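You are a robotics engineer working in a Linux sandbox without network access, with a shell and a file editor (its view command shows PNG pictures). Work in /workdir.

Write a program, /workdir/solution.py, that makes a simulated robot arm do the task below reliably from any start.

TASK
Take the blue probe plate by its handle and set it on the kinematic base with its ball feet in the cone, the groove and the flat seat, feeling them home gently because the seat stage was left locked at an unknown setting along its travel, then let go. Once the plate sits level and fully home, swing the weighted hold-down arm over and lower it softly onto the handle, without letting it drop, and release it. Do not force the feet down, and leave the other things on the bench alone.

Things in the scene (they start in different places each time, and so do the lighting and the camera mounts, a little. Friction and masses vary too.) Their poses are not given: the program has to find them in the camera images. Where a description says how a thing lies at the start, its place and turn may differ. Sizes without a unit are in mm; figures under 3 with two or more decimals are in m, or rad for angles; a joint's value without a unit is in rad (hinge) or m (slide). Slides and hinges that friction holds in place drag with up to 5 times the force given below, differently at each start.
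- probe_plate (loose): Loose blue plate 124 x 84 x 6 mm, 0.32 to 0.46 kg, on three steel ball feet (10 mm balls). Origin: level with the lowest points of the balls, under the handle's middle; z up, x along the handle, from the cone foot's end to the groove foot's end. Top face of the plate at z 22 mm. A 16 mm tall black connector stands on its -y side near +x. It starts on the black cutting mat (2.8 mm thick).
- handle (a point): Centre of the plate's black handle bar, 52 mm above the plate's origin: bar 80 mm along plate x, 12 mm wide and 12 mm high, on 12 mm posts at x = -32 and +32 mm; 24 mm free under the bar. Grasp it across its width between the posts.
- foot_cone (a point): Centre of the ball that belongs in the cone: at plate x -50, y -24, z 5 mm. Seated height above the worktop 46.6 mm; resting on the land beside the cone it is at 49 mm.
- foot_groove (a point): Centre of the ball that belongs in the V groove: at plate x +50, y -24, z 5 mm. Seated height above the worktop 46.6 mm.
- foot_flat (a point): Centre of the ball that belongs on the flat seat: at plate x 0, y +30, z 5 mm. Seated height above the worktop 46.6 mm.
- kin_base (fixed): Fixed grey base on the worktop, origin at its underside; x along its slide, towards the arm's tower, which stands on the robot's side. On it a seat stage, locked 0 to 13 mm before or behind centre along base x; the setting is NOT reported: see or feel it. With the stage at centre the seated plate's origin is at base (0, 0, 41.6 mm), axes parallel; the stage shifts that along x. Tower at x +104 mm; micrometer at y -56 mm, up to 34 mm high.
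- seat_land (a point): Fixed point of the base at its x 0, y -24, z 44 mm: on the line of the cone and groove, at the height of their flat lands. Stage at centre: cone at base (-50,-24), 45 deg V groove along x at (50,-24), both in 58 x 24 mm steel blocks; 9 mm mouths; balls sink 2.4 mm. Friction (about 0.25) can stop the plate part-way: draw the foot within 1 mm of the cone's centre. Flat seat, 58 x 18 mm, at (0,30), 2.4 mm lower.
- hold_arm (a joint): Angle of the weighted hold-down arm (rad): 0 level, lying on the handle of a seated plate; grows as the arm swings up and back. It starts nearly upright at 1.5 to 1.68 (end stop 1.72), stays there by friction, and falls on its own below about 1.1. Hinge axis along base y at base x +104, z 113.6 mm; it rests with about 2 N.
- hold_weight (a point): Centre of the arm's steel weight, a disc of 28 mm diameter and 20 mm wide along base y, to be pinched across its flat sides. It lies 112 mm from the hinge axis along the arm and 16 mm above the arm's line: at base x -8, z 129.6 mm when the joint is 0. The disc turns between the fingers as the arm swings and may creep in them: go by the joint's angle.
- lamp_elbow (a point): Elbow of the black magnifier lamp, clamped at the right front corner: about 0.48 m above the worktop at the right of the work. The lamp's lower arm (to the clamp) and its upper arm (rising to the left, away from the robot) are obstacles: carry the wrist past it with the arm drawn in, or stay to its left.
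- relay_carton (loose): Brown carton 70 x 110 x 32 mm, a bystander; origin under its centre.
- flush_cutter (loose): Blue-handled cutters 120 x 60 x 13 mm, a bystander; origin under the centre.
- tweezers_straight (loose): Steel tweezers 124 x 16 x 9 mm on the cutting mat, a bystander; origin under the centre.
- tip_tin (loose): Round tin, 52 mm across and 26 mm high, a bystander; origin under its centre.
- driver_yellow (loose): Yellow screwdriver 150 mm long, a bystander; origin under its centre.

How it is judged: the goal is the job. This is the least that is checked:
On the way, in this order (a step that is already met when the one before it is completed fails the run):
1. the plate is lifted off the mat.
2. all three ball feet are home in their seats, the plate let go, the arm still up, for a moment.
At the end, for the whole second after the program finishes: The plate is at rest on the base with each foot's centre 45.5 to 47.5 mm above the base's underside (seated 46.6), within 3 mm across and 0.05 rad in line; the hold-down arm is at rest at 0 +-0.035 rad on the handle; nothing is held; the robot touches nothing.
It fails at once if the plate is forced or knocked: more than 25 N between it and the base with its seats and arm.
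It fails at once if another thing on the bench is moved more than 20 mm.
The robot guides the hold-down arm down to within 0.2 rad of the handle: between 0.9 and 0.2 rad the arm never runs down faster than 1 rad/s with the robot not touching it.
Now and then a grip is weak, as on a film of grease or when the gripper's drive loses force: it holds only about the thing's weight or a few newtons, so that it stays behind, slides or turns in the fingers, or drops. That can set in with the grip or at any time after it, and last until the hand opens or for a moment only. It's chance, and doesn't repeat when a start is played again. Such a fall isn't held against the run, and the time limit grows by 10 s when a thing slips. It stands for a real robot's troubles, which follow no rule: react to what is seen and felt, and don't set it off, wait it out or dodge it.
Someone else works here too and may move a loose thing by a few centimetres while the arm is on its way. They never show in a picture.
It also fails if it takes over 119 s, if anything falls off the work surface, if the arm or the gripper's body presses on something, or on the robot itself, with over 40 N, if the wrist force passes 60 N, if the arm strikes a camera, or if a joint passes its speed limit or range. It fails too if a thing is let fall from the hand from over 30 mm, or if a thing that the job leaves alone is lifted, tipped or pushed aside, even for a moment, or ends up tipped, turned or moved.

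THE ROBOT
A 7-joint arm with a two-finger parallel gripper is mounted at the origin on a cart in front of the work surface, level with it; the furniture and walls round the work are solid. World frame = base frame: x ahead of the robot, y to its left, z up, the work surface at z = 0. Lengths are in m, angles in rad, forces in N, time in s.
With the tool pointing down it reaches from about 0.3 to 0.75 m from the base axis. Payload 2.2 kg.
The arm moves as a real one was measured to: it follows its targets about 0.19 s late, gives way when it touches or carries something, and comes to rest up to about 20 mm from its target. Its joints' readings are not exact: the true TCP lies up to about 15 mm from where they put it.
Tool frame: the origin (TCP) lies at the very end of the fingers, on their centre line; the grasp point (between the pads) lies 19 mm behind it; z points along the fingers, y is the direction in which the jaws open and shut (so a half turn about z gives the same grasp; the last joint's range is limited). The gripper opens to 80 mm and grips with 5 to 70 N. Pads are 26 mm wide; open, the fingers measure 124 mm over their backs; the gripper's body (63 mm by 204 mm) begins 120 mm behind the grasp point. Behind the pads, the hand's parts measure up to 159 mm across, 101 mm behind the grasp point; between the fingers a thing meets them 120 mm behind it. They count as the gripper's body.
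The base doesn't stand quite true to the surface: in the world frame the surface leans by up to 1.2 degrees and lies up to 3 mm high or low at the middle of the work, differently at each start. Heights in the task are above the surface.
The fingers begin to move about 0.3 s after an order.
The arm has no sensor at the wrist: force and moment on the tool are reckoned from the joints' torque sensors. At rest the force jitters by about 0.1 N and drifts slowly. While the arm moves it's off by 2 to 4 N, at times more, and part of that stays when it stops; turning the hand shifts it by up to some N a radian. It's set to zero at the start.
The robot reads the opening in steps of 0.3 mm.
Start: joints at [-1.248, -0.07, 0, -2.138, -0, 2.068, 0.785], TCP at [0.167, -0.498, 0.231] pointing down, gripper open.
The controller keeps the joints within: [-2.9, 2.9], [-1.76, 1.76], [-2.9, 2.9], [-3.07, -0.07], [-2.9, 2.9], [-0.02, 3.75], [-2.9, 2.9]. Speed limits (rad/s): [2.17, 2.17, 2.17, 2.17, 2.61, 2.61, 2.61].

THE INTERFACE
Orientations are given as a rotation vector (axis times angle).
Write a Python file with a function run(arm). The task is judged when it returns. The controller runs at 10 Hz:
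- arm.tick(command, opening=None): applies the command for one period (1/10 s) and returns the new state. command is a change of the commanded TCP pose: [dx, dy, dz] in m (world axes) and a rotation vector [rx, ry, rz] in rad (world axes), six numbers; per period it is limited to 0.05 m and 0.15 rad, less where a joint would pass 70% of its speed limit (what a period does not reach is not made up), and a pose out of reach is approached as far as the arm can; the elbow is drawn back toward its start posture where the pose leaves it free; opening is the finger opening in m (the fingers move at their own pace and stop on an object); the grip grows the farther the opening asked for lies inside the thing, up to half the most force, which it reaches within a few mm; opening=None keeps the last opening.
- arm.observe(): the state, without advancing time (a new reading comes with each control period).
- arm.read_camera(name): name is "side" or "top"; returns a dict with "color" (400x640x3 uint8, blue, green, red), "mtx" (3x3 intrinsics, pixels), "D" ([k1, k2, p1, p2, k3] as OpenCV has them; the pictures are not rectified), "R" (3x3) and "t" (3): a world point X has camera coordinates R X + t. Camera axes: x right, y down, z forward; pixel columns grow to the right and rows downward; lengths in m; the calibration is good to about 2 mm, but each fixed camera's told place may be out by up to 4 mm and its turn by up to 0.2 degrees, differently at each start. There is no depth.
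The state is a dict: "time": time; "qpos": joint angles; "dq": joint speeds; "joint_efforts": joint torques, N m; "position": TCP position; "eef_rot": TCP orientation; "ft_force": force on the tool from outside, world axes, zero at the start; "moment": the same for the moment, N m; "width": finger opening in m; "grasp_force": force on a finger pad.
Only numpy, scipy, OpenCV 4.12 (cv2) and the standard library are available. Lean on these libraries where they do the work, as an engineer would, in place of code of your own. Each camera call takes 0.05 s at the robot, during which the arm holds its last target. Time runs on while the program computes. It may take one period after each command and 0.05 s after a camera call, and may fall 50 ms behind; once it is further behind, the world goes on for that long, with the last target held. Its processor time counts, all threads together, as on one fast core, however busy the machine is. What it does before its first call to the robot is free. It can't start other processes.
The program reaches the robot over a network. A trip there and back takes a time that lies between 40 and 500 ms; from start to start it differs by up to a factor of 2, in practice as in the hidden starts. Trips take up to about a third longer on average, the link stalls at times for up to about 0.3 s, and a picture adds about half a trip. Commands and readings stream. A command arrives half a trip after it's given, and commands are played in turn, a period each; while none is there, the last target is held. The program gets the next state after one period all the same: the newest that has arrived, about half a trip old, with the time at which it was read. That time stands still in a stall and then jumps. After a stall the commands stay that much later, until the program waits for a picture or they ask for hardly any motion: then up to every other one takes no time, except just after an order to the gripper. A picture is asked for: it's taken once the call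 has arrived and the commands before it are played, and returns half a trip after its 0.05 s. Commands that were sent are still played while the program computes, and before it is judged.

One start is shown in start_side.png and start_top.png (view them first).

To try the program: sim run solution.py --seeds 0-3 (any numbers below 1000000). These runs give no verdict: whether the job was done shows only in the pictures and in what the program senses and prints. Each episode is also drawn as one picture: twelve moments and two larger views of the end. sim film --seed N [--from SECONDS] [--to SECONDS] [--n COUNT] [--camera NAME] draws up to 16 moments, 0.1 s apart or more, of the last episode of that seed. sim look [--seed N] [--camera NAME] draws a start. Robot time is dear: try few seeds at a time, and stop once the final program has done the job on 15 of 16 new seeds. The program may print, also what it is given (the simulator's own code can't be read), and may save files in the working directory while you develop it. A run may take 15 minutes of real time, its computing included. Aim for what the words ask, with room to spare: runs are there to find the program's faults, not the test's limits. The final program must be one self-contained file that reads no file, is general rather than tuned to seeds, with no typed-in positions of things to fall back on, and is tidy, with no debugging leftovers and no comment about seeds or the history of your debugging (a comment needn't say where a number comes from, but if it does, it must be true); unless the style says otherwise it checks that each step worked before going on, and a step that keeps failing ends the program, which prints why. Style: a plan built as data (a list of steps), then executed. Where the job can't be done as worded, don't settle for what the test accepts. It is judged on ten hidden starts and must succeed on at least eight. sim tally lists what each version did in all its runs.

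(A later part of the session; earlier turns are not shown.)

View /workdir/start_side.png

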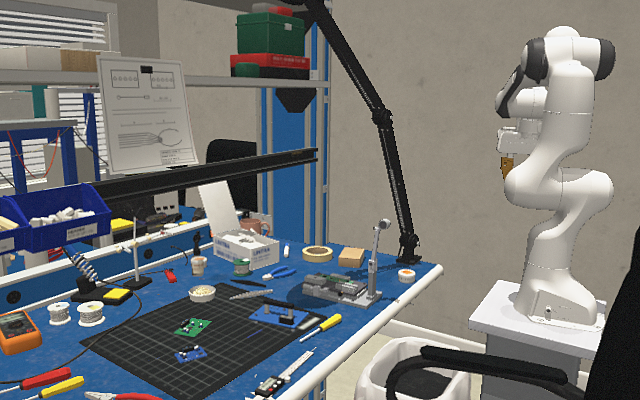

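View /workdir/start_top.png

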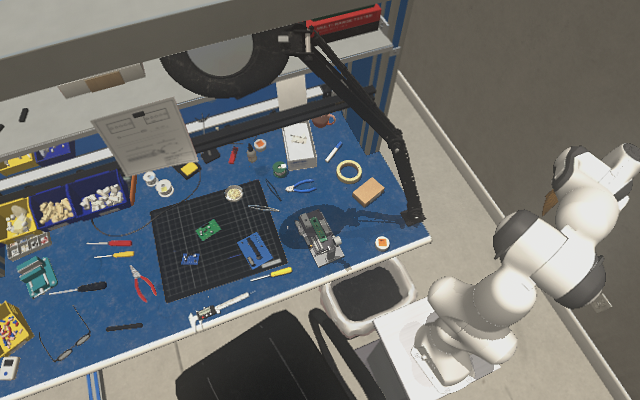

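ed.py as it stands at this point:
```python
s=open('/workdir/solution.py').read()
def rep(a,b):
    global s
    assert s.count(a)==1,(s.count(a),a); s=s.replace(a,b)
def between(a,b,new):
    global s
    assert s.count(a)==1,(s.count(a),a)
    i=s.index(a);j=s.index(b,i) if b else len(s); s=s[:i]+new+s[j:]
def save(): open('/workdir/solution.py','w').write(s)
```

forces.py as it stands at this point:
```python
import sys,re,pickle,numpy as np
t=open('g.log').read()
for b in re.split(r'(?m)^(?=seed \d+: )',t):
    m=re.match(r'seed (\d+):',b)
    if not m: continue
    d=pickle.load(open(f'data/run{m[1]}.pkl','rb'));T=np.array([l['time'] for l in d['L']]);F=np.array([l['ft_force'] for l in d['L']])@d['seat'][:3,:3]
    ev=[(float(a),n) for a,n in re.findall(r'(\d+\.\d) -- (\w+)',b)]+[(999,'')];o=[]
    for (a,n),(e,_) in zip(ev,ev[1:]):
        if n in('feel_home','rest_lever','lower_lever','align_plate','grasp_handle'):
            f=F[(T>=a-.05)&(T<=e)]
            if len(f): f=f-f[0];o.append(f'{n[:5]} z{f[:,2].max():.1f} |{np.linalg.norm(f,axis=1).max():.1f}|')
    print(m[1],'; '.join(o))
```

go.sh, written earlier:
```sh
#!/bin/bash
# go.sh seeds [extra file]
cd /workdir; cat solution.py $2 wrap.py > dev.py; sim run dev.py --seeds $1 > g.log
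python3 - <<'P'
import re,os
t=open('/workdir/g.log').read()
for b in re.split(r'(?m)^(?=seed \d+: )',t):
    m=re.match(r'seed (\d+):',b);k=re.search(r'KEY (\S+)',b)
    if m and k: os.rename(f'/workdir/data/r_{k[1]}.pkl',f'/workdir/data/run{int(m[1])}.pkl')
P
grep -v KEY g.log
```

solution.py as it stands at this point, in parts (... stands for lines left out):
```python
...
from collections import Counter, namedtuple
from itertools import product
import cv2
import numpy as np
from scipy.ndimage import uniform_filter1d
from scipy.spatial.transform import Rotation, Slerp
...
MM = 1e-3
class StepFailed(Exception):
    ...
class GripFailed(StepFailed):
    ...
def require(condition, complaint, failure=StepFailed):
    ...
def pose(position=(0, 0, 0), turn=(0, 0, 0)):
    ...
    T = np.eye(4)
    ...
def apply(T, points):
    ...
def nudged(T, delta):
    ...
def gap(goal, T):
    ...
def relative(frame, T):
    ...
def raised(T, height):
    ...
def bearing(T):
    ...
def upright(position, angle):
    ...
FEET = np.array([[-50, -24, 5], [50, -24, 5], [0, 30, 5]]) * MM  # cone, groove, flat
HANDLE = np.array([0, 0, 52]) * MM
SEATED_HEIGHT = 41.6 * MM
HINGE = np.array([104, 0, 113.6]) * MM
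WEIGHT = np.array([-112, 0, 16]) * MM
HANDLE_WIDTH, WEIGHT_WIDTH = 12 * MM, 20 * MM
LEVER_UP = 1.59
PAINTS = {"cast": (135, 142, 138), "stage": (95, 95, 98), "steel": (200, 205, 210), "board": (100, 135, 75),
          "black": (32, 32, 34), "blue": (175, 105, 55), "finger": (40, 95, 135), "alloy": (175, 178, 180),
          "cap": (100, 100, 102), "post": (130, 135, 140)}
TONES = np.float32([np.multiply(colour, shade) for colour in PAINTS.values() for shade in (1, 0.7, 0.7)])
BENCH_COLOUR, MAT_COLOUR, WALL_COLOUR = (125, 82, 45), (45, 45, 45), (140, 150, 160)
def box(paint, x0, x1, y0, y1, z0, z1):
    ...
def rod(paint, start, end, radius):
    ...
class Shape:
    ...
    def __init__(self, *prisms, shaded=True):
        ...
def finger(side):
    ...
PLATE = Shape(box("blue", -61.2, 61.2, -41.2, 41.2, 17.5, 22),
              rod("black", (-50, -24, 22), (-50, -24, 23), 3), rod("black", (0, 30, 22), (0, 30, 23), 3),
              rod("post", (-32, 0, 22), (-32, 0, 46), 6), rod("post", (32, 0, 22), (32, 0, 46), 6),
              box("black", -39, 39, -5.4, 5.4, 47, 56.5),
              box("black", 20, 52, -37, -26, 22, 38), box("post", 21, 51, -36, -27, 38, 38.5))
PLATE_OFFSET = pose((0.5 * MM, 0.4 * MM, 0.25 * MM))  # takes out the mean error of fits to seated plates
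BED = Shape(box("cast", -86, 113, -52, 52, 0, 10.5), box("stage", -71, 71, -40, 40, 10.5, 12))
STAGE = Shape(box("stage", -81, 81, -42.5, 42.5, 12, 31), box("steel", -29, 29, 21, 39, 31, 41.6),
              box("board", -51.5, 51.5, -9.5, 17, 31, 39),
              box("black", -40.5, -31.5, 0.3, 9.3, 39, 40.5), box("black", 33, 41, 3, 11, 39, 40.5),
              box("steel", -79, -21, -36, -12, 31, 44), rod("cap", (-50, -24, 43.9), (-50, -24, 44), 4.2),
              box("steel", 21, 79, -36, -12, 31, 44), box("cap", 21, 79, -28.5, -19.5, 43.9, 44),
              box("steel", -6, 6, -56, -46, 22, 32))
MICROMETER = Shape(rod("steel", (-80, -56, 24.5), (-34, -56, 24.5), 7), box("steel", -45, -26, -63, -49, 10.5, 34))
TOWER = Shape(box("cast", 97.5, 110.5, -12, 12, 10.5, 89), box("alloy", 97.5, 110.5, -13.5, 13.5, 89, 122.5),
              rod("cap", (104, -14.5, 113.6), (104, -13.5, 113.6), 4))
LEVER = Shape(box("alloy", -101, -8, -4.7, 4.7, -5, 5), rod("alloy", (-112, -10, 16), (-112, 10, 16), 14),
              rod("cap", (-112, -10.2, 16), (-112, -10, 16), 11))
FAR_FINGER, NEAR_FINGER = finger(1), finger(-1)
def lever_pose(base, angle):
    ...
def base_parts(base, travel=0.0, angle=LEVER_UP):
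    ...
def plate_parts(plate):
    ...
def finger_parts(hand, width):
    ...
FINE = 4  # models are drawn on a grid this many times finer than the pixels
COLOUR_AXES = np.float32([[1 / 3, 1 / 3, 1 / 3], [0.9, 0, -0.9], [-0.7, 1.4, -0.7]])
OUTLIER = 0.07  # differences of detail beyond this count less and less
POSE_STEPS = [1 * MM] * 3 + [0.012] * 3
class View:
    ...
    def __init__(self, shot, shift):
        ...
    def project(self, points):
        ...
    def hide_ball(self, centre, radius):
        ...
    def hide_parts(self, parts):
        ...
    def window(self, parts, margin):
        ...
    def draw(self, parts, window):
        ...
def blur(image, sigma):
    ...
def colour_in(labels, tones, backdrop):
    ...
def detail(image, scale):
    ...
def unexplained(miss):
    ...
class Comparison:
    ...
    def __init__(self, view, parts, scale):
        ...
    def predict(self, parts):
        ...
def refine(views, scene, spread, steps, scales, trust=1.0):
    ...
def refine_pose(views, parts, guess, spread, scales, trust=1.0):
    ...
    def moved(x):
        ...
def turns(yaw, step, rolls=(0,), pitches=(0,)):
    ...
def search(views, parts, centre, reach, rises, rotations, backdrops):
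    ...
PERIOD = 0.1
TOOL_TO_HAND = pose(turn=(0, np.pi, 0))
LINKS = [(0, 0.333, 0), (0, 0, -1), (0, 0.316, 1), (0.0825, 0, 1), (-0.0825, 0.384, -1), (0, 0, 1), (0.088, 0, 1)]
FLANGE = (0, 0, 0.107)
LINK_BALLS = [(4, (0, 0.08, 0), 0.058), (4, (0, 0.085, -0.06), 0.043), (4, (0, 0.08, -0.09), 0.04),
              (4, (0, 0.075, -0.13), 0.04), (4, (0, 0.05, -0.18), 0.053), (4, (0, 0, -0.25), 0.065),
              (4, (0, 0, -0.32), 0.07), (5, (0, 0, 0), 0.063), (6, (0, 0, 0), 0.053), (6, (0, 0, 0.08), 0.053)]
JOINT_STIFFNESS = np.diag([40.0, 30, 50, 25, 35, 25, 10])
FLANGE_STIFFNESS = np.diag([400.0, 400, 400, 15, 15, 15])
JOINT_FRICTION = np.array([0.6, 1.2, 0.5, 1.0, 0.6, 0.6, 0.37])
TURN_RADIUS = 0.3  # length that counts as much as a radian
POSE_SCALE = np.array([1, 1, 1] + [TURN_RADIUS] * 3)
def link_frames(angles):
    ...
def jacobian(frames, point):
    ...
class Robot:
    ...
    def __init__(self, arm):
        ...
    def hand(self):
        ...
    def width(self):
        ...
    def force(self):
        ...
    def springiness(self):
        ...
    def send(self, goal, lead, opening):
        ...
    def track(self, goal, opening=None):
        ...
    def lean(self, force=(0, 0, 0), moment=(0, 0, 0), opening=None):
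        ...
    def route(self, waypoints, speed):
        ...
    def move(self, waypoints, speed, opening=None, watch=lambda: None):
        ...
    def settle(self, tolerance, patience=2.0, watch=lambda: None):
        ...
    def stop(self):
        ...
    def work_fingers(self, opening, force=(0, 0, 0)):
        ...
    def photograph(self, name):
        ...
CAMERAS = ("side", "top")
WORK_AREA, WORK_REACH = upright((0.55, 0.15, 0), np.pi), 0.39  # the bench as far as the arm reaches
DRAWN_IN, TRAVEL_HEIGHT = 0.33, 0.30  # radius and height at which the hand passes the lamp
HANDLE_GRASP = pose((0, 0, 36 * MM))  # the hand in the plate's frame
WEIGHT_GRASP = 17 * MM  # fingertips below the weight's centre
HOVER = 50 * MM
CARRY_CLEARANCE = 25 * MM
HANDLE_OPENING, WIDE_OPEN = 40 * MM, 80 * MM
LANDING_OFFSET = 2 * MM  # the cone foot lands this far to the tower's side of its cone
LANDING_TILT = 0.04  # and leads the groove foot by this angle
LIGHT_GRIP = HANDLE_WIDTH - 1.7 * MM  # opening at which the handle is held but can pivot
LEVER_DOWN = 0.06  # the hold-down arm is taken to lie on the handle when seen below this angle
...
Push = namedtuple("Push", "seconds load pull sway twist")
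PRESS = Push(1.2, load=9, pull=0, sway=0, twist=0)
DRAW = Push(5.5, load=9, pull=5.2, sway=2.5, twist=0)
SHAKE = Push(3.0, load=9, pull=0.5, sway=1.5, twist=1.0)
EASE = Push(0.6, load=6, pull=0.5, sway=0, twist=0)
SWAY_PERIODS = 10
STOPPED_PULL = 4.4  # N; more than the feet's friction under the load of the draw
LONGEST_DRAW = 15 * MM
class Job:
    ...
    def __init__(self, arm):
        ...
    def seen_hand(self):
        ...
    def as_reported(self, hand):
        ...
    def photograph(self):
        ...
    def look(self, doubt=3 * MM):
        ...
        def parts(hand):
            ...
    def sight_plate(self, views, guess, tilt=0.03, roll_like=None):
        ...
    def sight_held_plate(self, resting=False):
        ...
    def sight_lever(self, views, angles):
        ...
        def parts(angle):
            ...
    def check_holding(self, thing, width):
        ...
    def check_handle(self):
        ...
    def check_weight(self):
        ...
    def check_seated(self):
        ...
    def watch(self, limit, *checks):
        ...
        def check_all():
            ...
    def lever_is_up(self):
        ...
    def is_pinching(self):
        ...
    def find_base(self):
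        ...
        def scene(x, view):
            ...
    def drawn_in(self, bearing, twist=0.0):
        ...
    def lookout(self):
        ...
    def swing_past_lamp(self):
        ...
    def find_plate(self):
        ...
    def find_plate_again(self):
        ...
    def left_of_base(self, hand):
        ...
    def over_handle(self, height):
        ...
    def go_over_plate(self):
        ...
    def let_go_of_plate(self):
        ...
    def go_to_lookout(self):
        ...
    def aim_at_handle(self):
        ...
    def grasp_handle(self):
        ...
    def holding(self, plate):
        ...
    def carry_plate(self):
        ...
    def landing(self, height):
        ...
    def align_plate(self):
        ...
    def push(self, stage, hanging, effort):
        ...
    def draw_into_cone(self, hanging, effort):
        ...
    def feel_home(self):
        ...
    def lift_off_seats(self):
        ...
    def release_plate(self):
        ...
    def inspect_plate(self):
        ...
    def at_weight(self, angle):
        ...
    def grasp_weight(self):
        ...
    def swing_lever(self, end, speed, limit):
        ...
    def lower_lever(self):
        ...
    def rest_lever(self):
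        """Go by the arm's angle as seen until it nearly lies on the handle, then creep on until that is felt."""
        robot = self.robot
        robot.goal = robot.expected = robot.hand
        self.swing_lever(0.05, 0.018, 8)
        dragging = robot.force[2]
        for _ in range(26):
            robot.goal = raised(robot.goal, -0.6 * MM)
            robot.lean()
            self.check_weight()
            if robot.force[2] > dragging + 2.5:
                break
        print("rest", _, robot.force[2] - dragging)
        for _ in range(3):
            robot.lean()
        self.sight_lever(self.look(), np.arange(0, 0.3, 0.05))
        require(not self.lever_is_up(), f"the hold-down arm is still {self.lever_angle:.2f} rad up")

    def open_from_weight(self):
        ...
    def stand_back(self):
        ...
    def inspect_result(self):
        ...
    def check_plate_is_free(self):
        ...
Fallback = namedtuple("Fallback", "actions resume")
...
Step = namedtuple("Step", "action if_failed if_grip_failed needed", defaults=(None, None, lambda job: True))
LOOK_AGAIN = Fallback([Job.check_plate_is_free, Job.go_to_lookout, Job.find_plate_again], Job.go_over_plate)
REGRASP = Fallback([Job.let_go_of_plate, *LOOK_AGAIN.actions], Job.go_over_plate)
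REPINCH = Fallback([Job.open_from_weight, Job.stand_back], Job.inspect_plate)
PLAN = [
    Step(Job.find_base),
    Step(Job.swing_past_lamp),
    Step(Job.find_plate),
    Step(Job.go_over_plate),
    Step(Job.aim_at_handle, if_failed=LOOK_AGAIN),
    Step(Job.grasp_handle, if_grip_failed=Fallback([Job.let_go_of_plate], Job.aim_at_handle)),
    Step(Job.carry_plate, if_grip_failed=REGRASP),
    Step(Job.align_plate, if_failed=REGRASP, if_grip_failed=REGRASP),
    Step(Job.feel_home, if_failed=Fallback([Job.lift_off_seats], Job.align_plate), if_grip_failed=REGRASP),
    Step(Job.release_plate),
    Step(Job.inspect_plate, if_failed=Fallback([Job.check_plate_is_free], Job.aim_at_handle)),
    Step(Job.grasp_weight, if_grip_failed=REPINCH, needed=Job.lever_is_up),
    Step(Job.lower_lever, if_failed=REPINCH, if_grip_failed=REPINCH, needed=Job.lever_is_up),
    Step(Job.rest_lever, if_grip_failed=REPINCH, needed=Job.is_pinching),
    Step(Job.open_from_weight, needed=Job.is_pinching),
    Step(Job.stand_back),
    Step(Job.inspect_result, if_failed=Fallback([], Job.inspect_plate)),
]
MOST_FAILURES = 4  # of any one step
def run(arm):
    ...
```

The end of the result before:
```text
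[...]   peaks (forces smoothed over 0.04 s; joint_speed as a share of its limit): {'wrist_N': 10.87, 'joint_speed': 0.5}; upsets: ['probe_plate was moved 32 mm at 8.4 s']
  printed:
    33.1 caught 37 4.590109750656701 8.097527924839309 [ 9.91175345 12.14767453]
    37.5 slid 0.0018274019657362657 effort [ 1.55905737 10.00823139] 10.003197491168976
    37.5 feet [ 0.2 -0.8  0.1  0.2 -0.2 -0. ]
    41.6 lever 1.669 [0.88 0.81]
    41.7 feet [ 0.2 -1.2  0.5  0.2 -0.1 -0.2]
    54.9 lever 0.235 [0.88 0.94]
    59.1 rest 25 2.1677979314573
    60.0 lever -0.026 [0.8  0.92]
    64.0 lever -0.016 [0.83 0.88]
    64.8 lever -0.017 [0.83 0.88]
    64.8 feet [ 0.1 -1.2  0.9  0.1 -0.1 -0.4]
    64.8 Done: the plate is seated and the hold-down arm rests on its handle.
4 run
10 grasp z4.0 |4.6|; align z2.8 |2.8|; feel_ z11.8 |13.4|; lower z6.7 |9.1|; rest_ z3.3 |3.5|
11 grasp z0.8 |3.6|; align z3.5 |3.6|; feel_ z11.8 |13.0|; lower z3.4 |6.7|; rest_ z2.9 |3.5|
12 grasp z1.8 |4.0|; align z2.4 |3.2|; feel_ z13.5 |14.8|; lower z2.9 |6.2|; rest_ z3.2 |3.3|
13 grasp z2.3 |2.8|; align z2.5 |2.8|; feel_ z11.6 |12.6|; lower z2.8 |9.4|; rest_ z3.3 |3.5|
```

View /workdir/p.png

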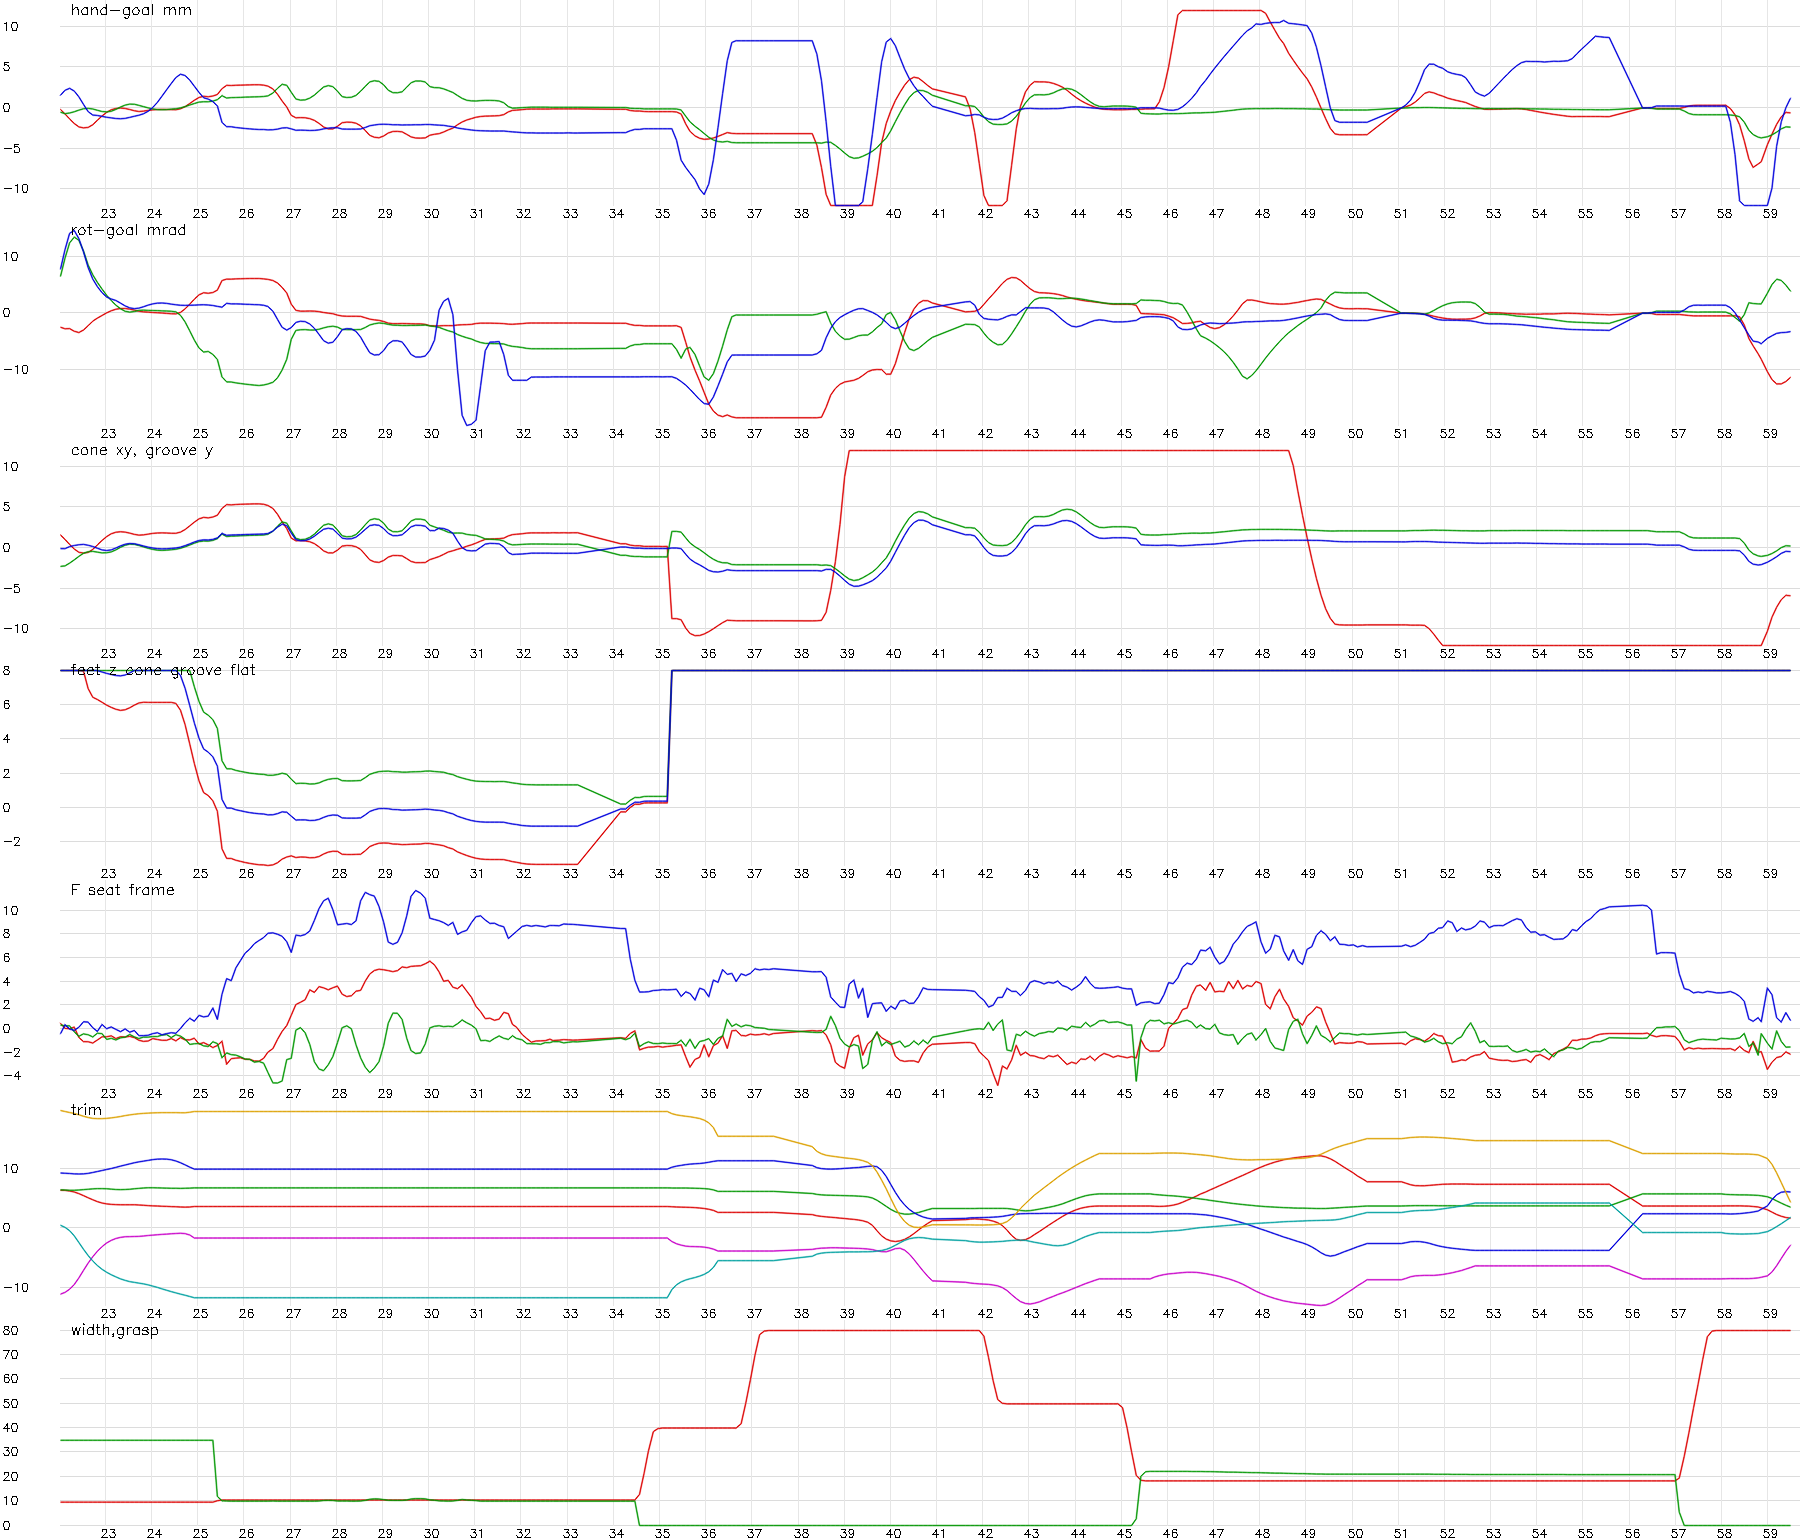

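```bash
cd /workdir; python3 - <<'E'
from ed import *
rep("for _ in range(26):","for _ in range(32):");save()
E
cat > inj.tpl <<'E'

FAULTS = %s
_T={'n':None,'last':0.08,'k':0,'done':set(),'sticky':None}
def _mark(name):
    f=getattr(Job,name)
    for i,st in enumerate(PLAN):
        if st.action is f:
            def g(job,f=f): _T['n']=name;_T['k']=0; return f(job)
            g.__name__=name; PLAN[i]=st._replace(action=g)
    return
_orig_send=Robot.send
def _send(self,goal,lead,opening):
    import sys
    names=set();fr=sys._getframe()
    while fr: names.add(fr.f_code.co_name);fr=fr.f_back
    if opening is not None:_T['last']=opening
    opening=_T['last']
    if _T['sticky'] is not None:
        if opening>0.03:_T['sticky']=None
        else: opening=_T['sticky']
    for i,(name,k0,n,o) in enumerate(FAULTS):
        if name in names:
            k=_T[i]=_T.get(i,0)+1
            if k==k0: print('INJECT',name)
            if k==k0 and n<0:_T['sticky']=o
            if k0<=k<k0+n: opening=o
    _orig_send(self,goal,lead,opening)
Robot.send=_send
E
inj(){ printf "$(cat inj.tpl)\n" "$2" > xi.py; ./go.sh $1 xi.py >/dev/null; grep -vE "KEY| hand \[| base \[|in hand|grasp 0" g.log | grep -vE "^ +[0-9.]+ -- (find_base|swing|go_over|aim|grasp|carry|release|lower|rest|align|inspect|feel)"; python3 forces.py; }
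declare -f inj > inj.sh
inj 5 "[('carry_plate',19,4,.02),('lower_lever',18,4,.03)]"; inj 1 "[('feel_home',12,-1,.0118),('lower_lever',6,4,.03)]"
```

```text
seed 5: ran (100.77 s, 4.6 s of it while the program computed)
  peaks (forces smoothed over 0.04 s; joint_speed as a share of its limit): {'wrist_N': 8.53, 'joint_speed': 0.5}
  printed:
    5.5 -- find_plate
    7.0 plate [ 102.7 -233.9  -38.4    7.5   -4.8 -392.3] [0.89 0.91]
    11.8 plate [ 102.1 -234.3  -38.4    0.4   -2.2 -384.3] [0.87 0.88]
    16.7 INJECT carry_plate
    17.4 carry_plate failed: the handle is not between the fingers
    17.4 -- let_go_of_plate
    20.7 -- check_plate_is_free
    20.7 -- go_to_lookout
    23.8 -- find_plate_again
    25.9 plate [  22.7 -154.6  -39.3  -36.1   -5.7   63.8] [0.92 0.9 ]
    31.4 plate [  22.2 -155.   -39.2  -44.5    4.1   73.3] [0.93 0.94]
    40.2 plate [  1.5  -0.6  25.7  -1.1 -14.8   1.7] [0.87 0.91]
    43.8 plate [  0.9   0.2  11.1   2.3 -31.9  -3.5] [0.87 0.9 ]
    50.4 caught 23 5.290880752315838 4.974351794772569 [ 8.19408828 10.96720705]
    55.0 plate [-0.   0.3 -0.1  0.1 -5.  -4. ] [0.85 0.9 ]
    55.0 slid 0.0007728614921696091 effort [0.29769558 7.95626618] 10.002499669790268
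    55.0 feet [-0.2  0.5 -0.3 -0.2  0.1  0.2]
    59.6 lever 1.577 [0.85 0.86]
    59.7 plate [-0.1 -0.  -0.2 -0.1 -5.2  2.5] [0.87 0.92]
    59.7 feet [-0.1 -0.2 -0.5 -0.1  0.1  0. ]
    69.4 INJECT lower_lever
    70.1 lower_lever failed: the weight is not between the fingers
    70.1 -- open_from_weight
    72.3 -- stand_back
    75.0 lever 1.052 [0.79 0.83]
    76.0 lever 1.052 [0.79 0.84]
    76.1 plate [-0.3  0.1 -0.3 -0.  -8.   4. ] [0.88 0.89]
    76.1 feet [-0.2 -0.1 -0.7 -0.3  0.3  0.1]
    87.6 lever 0.24 [0.73 0.93]
    92.2 rest 29 2.6895456339259467
    93.5 lever -0.002 [0.81 0.9 ]
    93.5 -- open_from_weight
    95.7 -- stand_back
    98.2 lever -0.004 [0.81 0.87]
    99.2 lever -0.004 [0.81 0.87]
    99.3 plate [-0.4  0.4 -0.2 -0.  -4.9  0.1] [0.85 0.87]
    99.3 feet [-0.4  0.4 -0.4 -0.4  0.4  0. ]
    99.3 Done: the plate is seated and the hold-down arm rests on its handle.
seed 5 drawn, picture: /workdir/pics/film_46_5.png
1 run
5 grasp z2.7 |4.2|; grasp z2.0 |3.3|; align z4.0 |4.1|; feel_ z11.4 |13.7|; lower z4.8 |9.9|; lower z5.7 |7.7|; rest_ z3.0 |3.3|
seed 1: ran (125.81 s, 6.66 s of it while the program computed)
  peaks (forces smoothed over 0.04 s; joint_speed as a share of its limit): {'wrist_N': 10.37, 'joint_speed': 0.5}
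  printed:
    5.5 -- find_plate
    6.9 plate [ -32.6 -139.2  -38.6   16.4   -5.  -118. ] [0.87 0.87]
    11.2 plate [ -32.6 -139.4  -38.8    9.3   -7.  -116.5] [0.89 0.86]
    19.1 plate [-1.6 -0.8 24.7  3.3 -5.   1. ] [0.85 0.93]
    21.8 plate [  1.7  -0.4  11.7   1.5 -38.4  -1. ] [0.87 0.92]
    24.0 INJECT feel_home
    30.4 missed 51 4.094589534841767 16.879089520679624 [15.29036265 16.        ]
    31.8 plate [-21.8   0.5   0.3   0.1   7.9   8.8] [0.88 0.93]
    31.8 slid 0.01242630591699717 effort [16. 16.] 1.7351112328469753
    31.8 feel_home failed: the handle slid in the fingers
    31.8 -- let_go_of_plate
    36.0 -- check_plate_is_free
    36.0 -- go_to_lookout
    39.5 -- find_plate_again
    41.4 plate [-21.7   1.3   1.6  32.2  12.2   6.9] [0.8  0.85]
    46.2 plate [-22.1   2.6   2.1  61.   14.2   8.5] [0.8  0.88]
    50.4 carry_plate failed: the handle is not between the fingers
    50.4 -- let_go_of_plate
    53.6 -- check_plate_is_free
    53.6 -- go_to_lookout
    56.9 -- find_plate_again
    58.7 plate [-22.8   4.6   1.3  40.6   7.8 -47.9] [0.8  0.84]
    63.5 plate [-22.5   5.7   1.5  61.2  -2.4 -57.7] [0.79 0.89]
    69.6 plate [  0.3   0.5  23.4   0.2   3.5 -24.3] [0.8  0.94]
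    72.4 plate [  0.5  -0.4  11.3   1.4 -38.2   3.4] [0.85 0.93]
    78.6 caught 24 4.731207810107716 3.5606466251122404 [ 6.73284062 10.10376761]
    83.1 plate [-0.7  0.6 -0.6  0.  -2.8 -0.9] [0.86 0.94]
    83.1 slid 0.0006745324686587695 effort [-0.86582648  5.48718813] 9.99684825539589
    83.1 feet [-0.7  0.7 -0.7 -0.7  0.6 -0.4]
    87.3 lever 1.575 [0.84 0.9 ]
    87.4 plate [-0.6  0.5 -0.7 -0.  -5.2 -2.1] [0.82 0.93]
    87.4 feet [-0.6  0.6 -0.9 -0.7  0.3 -0.4]
    95.3 INJECT lower_lever
    95.9 lower_lever failed: the weight is not between the fingers
    95.9 -- open_from_weight
    97.9 -- stand_back
    100.7 lever 1.537 [0.8  0.88]
    101.4 lever 1.537 [0.8  0.88]
    101.5 plate [-0.3  0.3 -0.6 -0.  -8.  -3.9] [0.81 0.9 ]
    101.5 feet [-0.4  0.5 -1.  -0.4  0.1 -0.2]
    113.7 lever 0.255 [0.92 0.91]
    118.3 rest 29 2.545877854762473
    119.4 lever -0.021 [0.91 0.92]
    119.4 -- open_from_weight
    121.4 -- stand_back
    123.5 lever -0.018 [0.84 0.87]
    124.2 lever -0.02 [0.84 0.88]
    124.4 plate [-0.4  0.7 -0.8  0.  -7.  -7.3] [0.8 0.9]
    124.4 feet [-0.6  1.1 -1.1 -0.6  0.4 -0.4]
    124.4 Done: the plate is seated and the hold-down arm rests on its handle.
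seed 1 drawn, picture: /workdir/pics/film_47_1.png
1 run
1 grasp z3.2 |3.7|; align z0.8 |3.5|; feel_ z6.5 |8.0|; grasp z5.1 |5.6|; grasp z4.1 |4.5|; align z1.8 |2.3|; feel_ z10.1 |11.1|; lower z1.2 |7.3|; lower z7.5 |8.2|; rest_ z3.6 |5.0|
```

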